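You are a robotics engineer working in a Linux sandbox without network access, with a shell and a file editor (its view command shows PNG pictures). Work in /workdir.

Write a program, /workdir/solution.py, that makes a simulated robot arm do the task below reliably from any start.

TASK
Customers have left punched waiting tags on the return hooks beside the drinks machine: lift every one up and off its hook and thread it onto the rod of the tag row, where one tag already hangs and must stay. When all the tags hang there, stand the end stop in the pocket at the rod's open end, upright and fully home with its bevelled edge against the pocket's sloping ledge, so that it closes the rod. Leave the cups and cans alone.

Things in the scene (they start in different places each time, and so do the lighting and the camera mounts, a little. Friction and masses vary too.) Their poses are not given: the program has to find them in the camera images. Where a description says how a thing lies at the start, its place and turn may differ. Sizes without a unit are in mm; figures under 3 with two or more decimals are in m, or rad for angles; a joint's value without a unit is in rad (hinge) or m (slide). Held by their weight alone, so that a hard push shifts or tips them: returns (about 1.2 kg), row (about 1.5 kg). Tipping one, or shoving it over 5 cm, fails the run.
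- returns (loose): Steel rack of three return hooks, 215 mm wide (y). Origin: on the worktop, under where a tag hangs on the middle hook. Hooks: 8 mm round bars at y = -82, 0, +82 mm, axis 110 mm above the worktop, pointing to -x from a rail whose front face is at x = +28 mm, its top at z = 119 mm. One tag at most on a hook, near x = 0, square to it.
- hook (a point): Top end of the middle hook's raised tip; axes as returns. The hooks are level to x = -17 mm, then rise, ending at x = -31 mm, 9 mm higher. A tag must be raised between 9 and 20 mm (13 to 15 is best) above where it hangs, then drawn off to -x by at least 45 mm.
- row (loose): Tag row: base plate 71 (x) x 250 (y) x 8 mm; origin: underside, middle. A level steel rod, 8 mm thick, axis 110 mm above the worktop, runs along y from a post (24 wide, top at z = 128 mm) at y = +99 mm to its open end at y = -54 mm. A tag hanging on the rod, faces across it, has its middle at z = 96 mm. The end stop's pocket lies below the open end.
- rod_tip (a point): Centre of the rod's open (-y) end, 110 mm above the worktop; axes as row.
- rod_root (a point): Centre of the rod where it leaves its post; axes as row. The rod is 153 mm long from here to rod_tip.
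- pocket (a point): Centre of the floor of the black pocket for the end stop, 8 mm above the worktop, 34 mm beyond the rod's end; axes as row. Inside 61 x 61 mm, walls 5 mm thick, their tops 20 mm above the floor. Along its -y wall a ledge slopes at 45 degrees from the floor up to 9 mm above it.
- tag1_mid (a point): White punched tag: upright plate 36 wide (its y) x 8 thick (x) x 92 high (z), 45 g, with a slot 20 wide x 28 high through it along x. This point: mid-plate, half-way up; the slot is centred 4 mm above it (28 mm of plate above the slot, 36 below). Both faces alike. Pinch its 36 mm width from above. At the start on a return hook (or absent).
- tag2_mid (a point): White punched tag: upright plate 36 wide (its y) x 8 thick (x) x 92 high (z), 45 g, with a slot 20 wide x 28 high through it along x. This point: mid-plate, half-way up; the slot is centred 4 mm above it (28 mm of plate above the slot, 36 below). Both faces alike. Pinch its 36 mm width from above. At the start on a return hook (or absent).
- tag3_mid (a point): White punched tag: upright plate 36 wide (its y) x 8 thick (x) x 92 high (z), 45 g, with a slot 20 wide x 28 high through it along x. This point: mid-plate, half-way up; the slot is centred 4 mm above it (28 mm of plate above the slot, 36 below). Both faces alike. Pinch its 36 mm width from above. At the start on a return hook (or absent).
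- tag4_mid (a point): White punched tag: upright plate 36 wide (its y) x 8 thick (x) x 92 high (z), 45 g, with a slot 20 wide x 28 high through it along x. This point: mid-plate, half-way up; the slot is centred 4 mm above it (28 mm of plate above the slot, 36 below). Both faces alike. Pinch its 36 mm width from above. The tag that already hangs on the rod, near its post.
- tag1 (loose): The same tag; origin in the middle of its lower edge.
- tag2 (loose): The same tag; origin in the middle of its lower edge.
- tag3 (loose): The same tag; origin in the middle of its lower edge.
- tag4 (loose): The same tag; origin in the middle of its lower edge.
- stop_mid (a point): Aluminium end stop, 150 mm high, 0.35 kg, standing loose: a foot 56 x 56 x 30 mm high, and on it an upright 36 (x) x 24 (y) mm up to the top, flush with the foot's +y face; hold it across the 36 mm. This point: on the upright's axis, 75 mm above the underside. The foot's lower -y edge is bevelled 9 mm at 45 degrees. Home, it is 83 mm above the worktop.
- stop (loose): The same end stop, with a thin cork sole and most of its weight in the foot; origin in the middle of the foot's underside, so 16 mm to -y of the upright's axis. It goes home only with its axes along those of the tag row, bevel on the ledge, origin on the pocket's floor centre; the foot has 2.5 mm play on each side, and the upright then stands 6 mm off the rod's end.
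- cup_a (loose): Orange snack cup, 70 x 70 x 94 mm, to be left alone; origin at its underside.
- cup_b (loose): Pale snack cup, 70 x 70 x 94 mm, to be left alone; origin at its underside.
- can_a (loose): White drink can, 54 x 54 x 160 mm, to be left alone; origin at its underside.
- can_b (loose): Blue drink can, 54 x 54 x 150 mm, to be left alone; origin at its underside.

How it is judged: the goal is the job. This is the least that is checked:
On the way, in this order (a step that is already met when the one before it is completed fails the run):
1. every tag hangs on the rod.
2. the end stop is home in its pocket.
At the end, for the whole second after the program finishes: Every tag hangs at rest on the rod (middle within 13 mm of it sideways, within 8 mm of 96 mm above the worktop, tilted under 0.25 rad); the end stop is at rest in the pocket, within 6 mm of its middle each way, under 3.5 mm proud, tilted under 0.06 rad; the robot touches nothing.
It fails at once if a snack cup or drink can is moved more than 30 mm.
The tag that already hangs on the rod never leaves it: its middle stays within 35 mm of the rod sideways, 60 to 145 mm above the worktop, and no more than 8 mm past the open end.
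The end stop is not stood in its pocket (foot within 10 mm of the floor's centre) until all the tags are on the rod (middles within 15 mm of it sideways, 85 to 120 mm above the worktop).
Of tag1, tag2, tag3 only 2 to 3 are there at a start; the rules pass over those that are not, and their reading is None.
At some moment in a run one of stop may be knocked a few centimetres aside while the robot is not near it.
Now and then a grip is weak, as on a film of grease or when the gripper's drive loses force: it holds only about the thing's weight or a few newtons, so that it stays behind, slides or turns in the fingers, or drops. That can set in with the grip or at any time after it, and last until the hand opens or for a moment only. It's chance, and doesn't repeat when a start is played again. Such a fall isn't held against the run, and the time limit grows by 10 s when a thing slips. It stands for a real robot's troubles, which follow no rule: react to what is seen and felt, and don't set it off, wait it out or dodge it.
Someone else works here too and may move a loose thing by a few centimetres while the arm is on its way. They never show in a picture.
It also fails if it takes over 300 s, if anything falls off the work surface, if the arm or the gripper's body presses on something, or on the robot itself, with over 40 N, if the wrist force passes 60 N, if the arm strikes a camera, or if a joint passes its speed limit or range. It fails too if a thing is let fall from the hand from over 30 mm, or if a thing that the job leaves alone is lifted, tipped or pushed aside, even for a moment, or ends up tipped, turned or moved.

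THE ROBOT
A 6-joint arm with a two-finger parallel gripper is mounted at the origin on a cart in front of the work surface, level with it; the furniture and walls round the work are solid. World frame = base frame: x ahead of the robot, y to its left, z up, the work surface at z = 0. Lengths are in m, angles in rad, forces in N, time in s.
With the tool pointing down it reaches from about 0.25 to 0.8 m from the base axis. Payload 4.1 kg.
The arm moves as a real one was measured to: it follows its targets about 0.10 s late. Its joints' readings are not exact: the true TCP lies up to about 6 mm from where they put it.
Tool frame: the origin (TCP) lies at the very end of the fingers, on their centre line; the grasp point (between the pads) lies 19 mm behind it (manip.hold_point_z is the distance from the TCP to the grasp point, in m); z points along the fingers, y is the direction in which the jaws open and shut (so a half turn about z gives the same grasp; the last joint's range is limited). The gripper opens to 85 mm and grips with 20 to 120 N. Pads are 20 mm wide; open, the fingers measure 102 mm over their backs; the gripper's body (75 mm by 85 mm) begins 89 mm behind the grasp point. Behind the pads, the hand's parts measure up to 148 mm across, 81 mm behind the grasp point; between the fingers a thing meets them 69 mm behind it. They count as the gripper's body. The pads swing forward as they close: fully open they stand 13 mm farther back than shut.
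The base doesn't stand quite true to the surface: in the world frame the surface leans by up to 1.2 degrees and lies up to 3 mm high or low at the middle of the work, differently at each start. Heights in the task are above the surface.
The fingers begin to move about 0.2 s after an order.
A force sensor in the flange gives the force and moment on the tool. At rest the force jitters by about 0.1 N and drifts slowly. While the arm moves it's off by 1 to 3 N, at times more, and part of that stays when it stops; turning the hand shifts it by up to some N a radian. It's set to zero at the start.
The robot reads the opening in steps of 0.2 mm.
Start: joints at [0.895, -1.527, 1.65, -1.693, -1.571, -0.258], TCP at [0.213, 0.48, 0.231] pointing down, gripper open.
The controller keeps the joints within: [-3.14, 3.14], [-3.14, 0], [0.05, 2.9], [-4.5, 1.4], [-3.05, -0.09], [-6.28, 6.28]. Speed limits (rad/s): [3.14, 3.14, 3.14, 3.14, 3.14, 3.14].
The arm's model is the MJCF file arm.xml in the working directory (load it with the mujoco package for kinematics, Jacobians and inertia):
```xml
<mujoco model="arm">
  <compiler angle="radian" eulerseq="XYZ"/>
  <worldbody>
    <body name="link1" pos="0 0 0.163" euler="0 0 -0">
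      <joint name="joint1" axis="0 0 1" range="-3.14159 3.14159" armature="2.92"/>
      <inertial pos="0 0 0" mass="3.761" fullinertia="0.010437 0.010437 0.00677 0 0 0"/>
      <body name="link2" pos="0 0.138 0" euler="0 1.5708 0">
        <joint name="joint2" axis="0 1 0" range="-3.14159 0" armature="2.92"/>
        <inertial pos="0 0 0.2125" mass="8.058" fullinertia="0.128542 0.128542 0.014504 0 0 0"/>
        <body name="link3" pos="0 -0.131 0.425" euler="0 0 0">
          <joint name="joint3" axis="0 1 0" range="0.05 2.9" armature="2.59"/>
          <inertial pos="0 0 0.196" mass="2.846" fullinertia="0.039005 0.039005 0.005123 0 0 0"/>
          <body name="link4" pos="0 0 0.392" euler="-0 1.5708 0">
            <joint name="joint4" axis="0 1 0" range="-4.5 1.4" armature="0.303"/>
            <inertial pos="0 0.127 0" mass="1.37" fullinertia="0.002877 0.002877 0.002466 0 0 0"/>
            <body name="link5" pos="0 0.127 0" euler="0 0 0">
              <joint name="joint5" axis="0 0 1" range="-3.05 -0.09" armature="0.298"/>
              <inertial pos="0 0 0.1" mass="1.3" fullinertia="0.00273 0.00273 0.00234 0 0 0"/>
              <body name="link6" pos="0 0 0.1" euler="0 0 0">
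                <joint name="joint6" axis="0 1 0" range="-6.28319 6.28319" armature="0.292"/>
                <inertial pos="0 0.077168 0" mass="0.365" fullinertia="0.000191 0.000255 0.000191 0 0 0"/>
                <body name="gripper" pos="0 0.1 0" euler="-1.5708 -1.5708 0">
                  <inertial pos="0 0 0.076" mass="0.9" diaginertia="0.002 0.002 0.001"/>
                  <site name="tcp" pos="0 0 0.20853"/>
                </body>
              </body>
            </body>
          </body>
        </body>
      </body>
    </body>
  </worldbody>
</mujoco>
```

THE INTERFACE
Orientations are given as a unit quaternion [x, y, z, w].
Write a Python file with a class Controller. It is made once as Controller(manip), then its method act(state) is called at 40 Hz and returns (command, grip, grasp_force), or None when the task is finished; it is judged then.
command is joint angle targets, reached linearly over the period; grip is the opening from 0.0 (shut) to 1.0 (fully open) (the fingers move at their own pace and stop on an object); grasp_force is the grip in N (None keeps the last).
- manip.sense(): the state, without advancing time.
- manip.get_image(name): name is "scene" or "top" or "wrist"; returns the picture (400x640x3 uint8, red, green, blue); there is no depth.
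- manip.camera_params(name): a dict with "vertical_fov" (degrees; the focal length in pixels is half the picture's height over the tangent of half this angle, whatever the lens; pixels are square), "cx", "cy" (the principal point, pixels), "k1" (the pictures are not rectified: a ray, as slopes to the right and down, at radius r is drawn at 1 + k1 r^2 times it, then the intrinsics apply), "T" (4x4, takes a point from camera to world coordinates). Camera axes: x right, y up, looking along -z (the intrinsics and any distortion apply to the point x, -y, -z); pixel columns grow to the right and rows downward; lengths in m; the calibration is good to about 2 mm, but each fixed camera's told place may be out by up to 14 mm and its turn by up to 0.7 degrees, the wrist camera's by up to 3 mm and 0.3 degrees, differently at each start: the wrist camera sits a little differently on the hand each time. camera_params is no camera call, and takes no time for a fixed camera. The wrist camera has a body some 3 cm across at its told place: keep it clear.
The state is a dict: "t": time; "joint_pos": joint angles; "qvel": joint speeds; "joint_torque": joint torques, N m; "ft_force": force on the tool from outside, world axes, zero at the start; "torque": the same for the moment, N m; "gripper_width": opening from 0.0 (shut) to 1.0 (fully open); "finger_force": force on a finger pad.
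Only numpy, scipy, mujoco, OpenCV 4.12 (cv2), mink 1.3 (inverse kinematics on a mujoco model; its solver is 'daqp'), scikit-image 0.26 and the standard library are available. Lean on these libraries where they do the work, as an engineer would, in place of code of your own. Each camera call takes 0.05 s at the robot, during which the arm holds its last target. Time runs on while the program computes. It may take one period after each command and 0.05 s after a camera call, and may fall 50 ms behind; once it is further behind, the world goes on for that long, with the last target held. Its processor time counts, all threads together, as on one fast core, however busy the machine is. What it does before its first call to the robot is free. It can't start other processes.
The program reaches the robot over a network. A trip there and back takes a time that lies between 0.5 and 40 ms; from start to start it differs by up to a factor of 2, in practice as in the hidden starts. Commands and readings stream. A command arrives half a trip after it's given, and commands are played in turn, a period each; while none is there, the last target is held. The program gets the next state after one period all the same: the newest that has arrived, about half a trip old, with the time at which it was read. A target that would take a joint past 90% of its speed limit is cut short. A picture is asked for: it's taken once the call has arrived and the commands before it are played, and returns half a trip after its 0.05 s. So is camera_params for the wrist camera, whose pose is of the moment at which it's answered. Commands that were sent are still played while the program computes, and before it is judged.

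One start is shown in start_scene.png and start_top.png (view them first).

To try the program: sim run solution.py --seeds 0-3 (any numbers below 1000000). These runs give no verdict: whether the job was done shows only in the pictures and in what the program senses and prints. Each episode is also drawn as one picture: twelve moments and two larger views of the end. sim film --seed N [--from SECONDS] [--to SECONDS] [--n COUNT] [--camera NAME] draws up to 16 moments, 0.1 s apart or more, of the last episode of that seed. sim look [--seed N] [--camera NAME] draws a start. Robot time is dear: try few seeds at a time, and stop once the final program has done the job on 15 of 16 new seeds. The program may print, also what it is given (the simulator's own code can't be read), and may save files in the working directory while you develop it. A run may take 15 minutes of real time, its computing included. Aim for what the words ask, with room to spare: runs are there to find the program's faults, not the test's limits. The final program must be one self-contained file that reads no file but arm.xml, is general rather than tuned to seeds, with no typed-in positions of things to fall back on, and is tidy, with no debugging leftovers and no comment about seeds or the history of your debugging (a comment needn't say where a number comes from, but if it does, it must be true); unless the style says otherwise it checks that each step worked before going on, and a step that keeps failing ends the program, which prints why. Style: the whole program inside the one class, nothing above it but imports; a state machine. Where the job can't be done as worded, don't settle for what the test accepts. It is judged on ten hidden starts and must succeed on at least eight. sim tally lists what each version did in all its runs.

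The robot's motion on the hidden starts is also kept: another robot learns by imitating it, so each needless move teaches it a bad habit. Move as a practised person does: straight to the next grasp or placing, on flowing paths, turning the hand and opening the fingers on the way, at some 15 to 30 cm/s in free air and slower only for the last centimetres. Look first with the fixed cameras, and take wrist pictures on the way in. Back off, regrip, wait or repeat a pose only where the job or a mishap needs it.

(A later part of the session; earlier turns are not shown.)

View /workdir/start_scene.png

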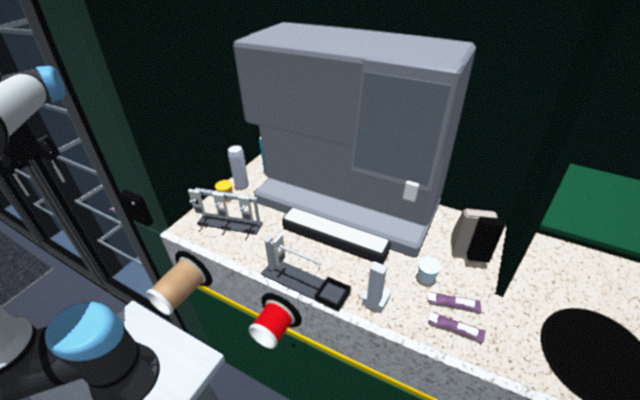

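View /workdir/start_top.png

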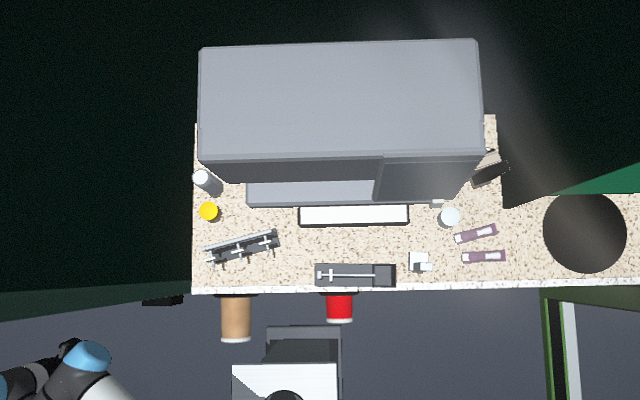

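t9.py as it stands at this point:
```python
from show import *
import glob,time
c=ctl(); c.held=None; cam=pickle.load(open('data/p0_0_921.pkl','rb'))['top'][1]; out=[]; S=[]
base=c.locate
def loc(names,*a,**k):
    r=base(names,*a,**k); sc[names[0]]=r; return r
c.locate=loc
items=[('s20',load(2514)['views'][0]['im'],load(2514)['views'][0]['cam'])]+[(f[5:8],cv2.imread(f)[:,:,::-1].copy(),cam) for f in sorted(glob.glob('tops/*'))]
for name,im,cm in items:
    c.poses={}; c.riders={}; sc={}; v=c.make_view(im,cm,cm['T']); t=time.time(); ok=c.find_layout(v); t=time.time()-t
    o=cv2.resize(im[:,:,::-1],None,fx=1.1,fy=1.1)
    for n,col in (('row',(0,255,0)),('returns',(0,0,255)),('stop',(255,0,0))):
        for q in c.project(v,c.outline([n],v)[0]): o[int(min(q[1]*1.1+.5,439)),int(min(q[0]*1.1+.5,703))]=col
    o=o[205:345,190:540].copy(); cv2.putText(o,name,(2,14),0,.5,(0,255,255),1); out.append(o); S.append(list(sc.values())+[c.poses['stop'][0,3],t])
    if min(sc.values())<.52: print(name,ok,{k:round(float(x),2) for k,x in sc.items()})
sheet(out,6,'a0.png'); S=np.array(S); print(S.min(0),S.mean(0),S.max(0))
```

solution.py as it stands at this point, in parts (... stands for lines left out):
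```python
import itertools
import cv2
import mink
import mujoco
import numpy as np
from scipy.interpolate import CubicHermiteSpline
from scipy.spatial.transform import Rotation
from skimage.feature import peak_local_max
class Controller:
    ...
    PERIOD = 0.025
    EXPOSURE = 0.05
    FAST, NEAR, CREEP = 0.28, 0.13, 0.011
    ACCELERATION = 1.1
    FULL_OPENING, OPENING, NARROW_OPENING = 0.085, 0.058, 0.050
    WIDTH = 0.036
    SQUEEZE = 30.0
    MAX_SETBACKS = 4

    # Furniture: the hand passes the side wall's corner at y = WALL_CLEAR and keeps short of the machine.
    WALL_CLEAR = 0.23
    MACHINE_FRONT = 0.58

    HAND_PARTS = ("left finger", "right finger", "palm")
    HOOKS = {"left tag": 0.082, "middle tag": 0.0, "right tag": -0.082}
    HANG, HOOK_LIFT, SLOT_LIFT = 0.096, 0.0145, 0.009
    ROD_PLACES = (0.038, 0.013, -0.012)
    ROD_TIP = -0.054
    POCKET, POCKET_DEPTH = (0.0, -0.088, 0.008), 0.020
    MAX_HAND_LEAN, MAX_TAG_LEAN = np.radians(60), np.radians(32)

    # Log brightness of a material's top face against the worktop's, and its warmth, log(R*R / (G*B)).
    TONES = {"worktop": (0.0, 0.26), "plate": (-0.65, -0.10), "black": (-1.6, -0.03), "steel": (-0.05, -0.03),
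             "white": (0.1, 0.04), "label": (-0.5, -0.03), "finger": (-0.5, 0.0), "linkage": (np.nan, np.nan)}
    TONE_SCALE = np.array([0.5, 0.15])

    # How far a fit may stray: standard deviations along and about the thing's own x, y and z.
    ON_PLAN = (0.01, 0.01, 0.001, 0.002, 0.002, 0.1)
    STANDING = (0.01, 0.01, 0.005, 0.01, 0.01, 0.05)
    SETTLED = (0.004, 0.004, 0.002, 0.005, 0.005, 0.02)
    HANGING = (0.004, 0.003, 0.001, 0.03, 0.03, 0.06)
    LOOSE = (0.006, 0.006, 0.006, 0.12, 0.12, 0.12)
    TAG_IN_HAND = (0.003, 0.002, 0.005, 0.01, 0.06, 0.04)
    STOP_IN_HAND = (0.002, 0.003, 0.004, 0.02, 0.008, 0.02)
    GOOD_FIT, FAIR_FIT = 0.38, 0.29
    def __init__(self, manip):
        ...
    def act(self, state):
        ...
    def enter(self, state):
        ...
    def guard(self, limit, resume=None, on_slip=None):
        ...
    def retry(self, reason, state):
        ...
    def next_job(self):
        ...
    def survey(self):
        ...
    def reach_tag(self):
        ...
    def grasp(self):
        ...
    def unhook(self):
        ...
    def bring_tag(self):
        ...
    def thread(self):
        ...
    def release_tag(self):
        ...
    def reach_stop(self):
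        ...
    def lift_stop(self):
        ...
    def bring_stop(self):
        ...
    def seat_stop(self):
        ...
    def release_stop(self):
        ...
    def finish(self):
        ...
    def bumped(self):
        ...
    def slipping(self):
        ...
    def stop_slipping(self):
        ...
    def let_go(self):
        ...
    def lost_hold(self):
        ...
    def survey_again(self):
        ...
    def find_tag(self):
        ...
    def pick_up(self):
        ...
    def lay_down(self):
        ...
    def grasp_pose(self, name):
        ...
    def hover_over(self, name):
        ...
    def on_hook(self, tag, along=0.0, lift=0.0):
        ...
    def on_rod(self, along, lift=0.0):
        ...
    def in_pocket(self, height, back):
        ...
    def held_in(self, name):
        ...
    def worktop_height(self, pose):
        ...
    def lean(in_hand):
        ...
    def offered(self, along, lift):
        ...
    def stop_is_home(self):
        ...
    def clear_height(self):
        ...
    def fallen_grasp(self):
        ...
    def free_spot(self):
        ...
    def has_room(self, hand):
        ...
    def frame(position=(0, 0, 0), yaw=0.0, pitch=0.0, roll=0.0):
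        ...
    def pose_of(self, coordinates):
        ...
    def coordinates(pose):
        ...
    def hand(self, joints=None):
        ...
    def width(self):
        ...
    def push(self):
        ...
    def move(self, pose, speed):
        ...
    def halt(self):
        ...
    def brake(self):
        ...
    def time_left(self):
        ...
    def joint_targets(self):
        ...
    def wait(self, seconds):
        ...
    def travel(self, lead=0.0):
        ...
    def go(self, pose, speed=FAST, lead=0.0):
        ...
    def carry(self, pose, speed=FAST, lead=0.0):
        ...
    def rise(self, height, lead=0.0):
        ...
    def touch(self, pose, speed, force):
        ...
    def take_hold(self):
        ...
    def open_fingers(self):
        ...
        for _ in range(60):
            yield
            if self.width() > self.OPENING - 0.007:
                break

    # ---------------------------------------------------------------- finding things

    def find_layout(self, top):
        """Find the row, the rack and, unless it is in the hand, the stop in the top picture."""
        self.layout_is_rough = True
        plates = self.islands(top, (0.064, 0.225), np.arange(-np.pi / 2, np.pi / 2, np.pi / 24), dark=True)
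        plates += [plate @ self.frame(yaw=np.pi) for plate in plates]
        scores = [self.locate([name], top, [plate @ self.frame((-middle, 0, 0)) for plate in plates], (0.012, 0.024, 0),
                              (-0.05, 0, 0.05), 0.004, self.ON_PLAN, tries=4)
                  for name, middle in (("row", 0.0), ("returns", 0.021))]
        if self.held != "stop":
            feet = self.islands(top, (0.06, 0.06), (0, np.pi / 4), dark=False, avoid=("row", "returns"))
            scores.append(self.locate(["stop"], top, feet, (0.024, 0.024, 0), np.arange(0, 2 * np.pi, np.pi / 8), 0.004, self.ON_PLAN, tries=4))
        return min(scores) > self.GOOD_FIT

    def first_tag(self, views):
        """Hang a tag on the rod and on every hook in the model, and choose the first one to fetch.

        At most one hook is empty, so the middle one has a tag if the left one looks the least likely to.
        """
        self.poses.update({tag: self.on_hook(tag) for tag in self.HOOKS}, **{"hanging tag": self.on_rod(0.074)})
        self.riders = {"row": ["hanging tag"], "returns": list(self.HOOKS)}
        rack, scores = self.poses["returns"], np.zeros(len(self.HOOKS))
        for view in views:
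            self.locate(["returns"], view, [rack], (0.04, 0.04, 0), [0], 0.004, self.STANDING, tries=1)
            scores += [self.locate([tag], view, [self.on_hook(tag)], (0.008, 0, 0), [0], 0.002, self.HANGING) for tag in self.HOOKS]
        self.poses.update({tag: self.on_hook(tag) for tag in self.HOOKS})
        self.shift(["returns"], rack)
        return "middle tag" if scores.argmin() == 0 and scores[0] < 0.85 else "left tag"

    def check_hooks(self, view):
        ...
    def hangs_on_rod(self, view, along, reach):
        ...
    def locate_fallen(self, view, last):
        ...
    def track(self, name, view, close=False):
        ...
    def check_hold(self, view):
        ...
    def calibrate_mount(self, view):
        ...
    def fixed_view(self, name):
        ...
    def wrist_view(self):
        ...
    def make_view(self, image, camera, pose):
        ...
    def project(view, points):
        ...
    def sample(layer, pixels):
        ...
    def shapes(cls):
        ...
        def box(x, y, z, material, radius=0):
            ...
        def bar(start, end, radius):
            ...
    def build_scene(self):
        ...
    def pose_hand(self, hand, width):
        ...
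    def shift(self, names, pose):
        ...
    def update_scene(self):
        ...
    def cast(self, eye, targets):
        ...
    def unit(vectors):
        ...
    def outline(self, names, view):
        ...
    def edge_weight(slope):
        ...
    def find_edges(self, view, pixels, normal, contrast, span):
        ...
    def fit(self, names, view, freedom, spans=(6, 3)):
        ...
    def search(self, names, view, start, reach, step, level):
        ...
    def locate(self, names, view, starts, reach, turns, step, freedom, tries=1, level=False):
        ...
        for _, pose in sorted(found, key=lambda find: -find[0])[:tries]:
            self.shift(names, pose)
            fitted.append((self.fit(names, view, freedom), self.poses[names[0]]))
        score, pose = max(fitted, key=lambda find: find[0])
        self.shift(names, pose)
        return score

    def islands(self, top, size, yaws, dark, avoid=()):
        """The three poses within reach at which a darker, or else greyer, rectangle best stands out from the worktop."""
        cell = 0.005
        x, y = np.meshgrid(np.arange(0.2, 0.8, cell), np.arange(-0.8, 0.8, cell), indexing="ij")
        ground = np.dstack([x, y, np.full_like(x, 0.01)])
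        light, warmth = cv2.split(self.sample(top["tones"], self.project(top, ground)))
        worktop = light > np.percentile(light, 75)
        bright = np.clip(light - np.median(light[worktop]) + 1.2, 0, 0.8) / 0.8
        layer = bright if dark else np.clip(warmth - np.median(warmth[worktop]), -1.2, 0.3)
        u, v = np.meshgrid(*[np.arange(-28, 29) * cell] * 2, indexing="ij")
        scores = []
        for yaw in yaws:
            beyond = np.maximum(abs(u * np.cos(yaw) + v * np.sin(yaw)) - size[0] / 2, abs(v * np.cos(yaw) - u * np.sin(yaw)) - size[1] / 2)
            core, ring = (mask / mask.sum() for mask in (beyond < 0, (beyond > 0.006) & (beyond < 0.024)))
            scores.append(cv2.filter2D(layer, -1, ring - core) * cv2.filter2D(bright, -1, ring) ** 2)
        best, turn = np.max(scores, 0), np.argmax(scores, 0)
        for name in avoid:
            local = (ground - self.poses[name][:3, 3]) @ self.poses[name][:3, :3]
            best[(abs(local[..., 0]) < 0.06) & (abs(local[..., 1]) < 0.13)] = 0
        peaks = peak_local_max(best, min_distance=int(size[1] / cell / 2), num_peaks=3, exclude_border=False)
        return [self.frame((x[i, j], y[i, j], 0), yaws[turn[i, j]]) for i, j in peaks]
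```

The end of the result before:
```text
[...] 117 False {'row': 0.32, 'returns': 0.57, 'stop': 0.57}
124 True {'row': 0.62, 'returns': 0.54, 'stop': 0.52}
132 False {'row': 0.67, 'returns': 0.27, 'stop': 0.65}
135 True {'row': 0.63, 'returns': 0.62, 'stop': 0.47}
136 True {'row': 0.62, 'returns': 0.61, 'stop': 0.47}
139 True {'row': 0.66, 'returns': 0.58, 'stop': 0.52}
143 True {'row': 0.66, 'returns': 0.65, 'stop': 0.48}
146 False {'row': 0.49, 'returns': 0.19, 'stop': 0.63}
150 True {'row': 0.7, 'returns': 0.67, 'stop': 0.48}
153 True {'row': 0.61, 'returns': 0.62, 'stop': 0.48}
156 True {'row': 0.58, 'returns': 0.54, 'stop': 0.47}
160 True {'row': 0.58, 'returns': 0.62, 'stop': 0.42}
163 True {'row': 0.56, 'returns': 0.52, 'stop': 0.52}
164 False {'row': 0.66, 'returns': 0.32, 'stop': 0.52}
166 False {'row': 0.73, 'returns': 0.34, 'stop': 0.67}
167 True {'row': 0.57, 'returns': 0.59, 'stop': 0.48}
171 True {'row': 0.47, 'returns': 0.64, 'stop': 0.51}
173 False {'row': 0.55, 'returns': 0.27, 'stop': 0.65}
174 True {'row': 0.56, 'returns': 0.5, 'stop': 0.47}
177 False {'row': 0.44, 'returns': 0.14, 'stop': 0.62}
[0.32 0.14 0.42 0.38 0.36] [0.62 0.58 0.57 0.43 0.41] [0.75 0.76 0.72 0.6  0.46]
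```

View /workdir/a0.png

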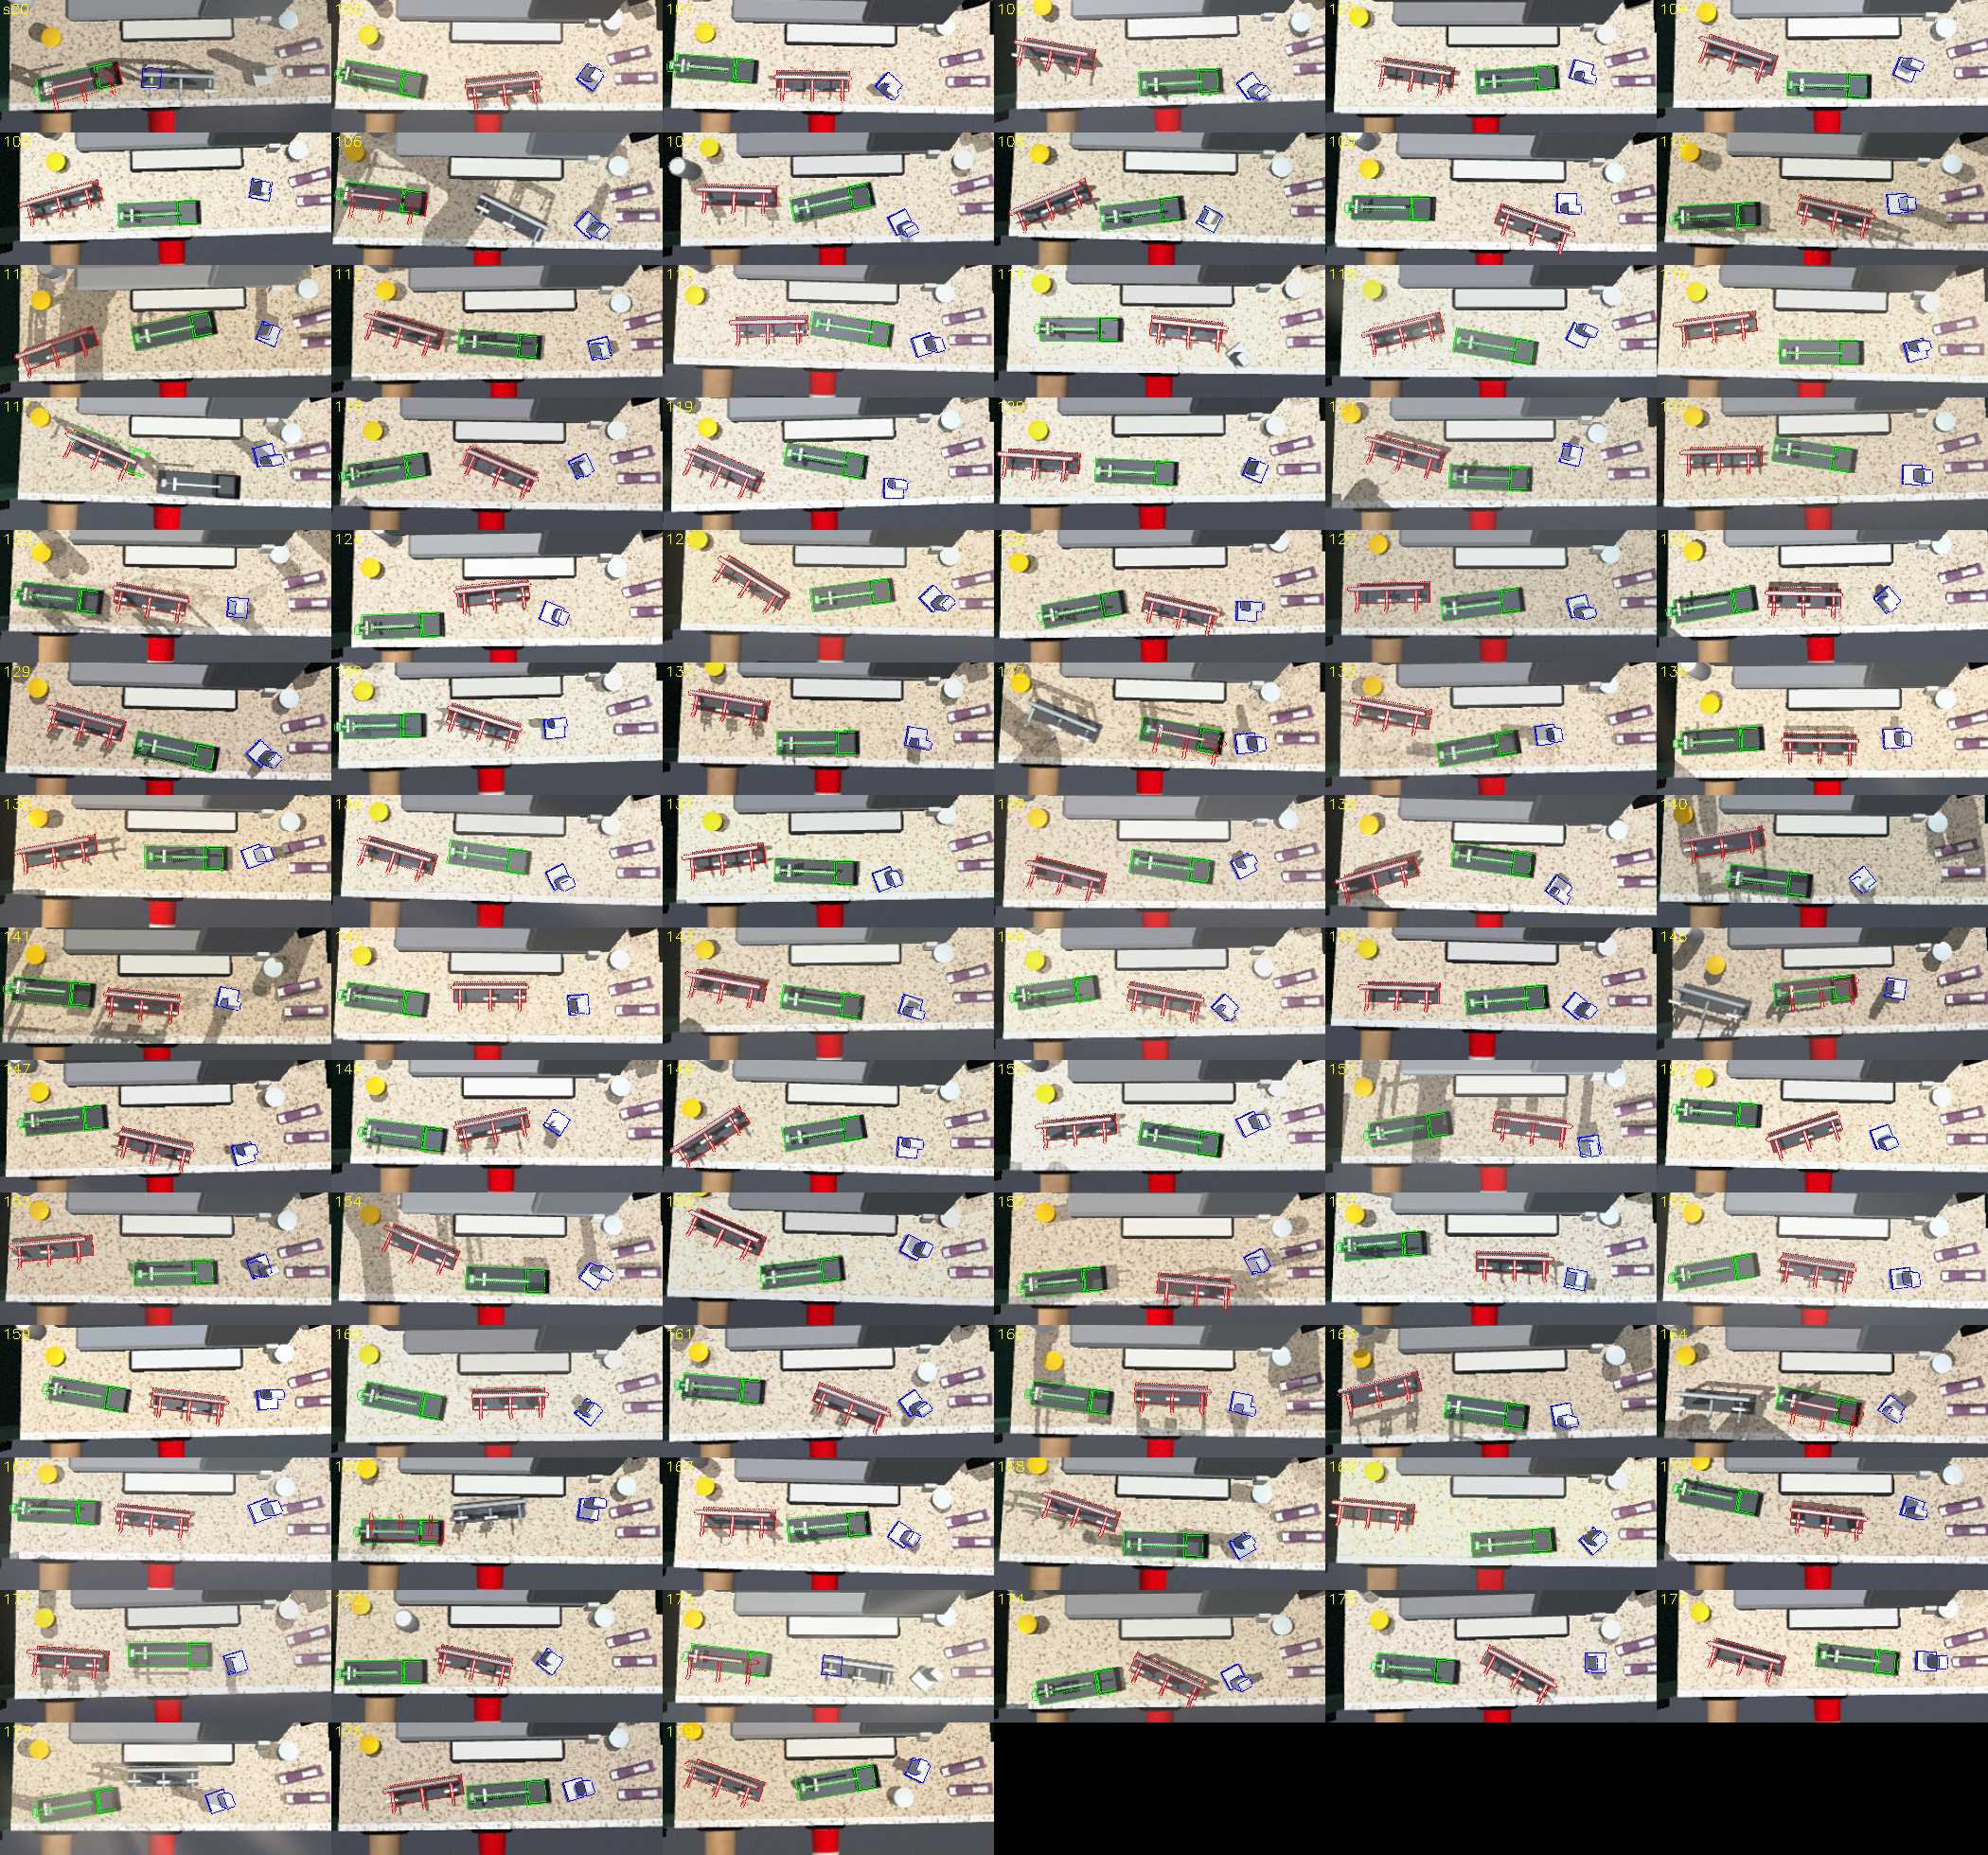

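```bash
cd /workdir; python3 - <<'E'
s=open('solution.py').read()
def cut(a,b,new):
    global s
    i=s.index(a); j=s.index(b,i) if b else len(s); s=s[:i]+new+s[j:]
def rep(a,b):
    global s
    assert a in s,a; s=s.replace(a,b)
cut('    def islands(',None,'''    def plan_view(self, top, known=()):
        """The top picture on a level grid: the grid, and its brightness and warmth against the bare worktop's.

        The known things are painted out as bare worktop.
        """
        x, y = np.meshgrid(np.arange(0.25, 0.8, self.CELL), np.arange(-0.8, 0.5, self.CELL), indexing="ij")
        ground = np.dstack([x, y, np.full_like(x, 0.01)])
        tones = self.sample(top["tones"], self.project(top, ground))
        likeness = tones[..., 0] + np.minimum(tones[..., 1], np.percentile(tones[..., 1], 90))
        tones -= np.median(tones[likeness > np.percentile(likeness, 70)], axis=0)
        if known:
            covered = np.isin(self.cast(top["pose"][:3, 3], ground)[0], [geom for name in known for geom in self.geoms[name]])
            tones[cv2.dilate(covered.astype(np.uint8), np.ones((5, 5))) > 0] = 0
        return ground, *cv2.split(tones)

    def islands(self, plan, size, yaws, darkness, count):
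        """The poses at which a rectangle, greyer and by `darkness` darker, best stands out from bare worktop."""
        ground, light, warmth = plan
        layer = np.clip(warmth, -1.5, 0.2) + darkness * np.clip(light, -1.5, 0)
        bare = ((warmth > -0.7) & (light > -2.2)).astype(np.float32)
        u, v = np.meshgrid(*[np.arange(-28, 29) * self.CELL] * 2, indexing="ij")
        scores = []
        for yaw in yaws:
            beyond = np.maximum(abs(u * np.cos(yaw) + v * np.sin(yaw)) - size[0] / 2, abs(v * np.cos(yaw) - u * np.sin(yaw)) - size[1] / 2)
            core, ring = (mask / mask.sum() for mask in (beyond < 0, (beyond > 0.004) & (beyond < 0.02)))
            scores.append(cv2.filter2D(layer, -1, ring - core) * cv2.filter2D(bare, -1, ring) ** 2)
        peaks = peak_local_max(np.max(scores, 0), min_distance=int(size[1] / self.CELL / 3), num_peaks=count, exclude_border=False)
        return [self.frame((*ground[i, j, :2], 0), yaws[np.argmax([score[i, j] for score in scores])]) for i, j in peaks]
''')
cut('    def find_layout(','    def first_tag','''    def find_layout(self, top):
        """Find the row, the rack, the stop unless it is in the hand, and whatever else stands on the worktop.

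        Each time this fails it tries more places, and searches farther round them.
        """
        effort, self.layout_is_rough = 1 + sum(count for reason, count in self.setbacks.items() if "not all found" in reason), True
        plates = self.islands(self.plan_view(top), (0.064, 0.225), np.arange(-np.pi / 2, np.pi / 2, np.pi / 24), 0.4, 1 + 2 * effort)
        plates += [plate @ self.frame(yaw=np.pi) for plate in plates]
        scores = [self.locate([name], top, [plate @ self.frame((-middle, 0, 0)) for plate in plates], (0.016 * effort, 0.028 * effort, 0),
                              0.05 * np.arange(-effort, effort + 1), 0.004, self.ON_PLAN, tries=4)
                  for name, middle in (("row", 0.0), ("returns", 0.021))]
        if self.held != "stop":
            feet = self.islands(self.plan_view(top, ("row", "returns")), (0.06, 0.06), (0, np.pi / 4), 0.0, 3 * effort)
            scores.append(self.locate(["stop"], top, feet, (0.024, 0.024, 0), np.arange(0, 2 * np.pi, np.pi / 8), 0.004, self.ON_PLAN, tries=5))
        ground, _, warmth = self.plan_view(top, ("row", "returns", "stop"))
        warmth = cv2.blur(warmth, (5, 5))
        self.clutter = ground[((warmth < -0.45) | (warmth > 1.2)) & (ground[..., 0] > self.WORKTOP_FRONT + 0.045)]
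        return min(scores) > self.GOOD_FIT

''')
rep('''    WALL_CLEAR = 0.23
    MACHINE_FRONT = 0.58''','''    WALL_CLEAR = 0.23
    WORKTOP_FRONT, MACHINE_FRONT = 0.36, 0.58''')
rep('''    TONE_SCALE =''','''    CELL = 0.005
    TONE_SCALE =''')
open('solution.py','w').write(s)
t=open('t9.py').read()
t=t.replace("c.held=None;","c.held=None; c.setbacks={};").replace("    o=o[205","    for q in c.project(v,c.clutter): o[int(np.clip(q[1]*1.1+.5,0,439)),int(np.clip(q[0]*1.1+.5,0,703))]=(255,0,255)\n    o=o[205").replace("<.52","<.45")
t=t.replace("items=[","P0=[pickle.load(open(f,'rb'))['top'] for f in sorted(glob.glob('data/p0*'))]\nitems=[('p0',*p) for p in P0]+[")
t=t.replace("sheet(out,6,'a0.png')","sheet(out[:50],5,'a0.png'); sheet(out[50:],5,'a1.png')")
open('t9.py','w').write(t)
E
python3 t9.py
```

View /workdir/a0.png

View /workdir/a1.png

```text
117 False {'row': 0.3, 'returns': 0.57, 'stop': 0.57}
119 False {'row': 0.61, 'returns': 0.63, 'stop': 0.32}
147 False {'row': 0.65, 'returns': 0.66, 'stop': 0.35}
177 True {'row': 0.43, 'returns': 0.45, 'stop': 0.63}
[0.3  0.45 0.32 0.38 0.32] [0.64 0.63 0.58 0.44 0.37] [0.77 0.76 0.73 0.6  0.43]
```

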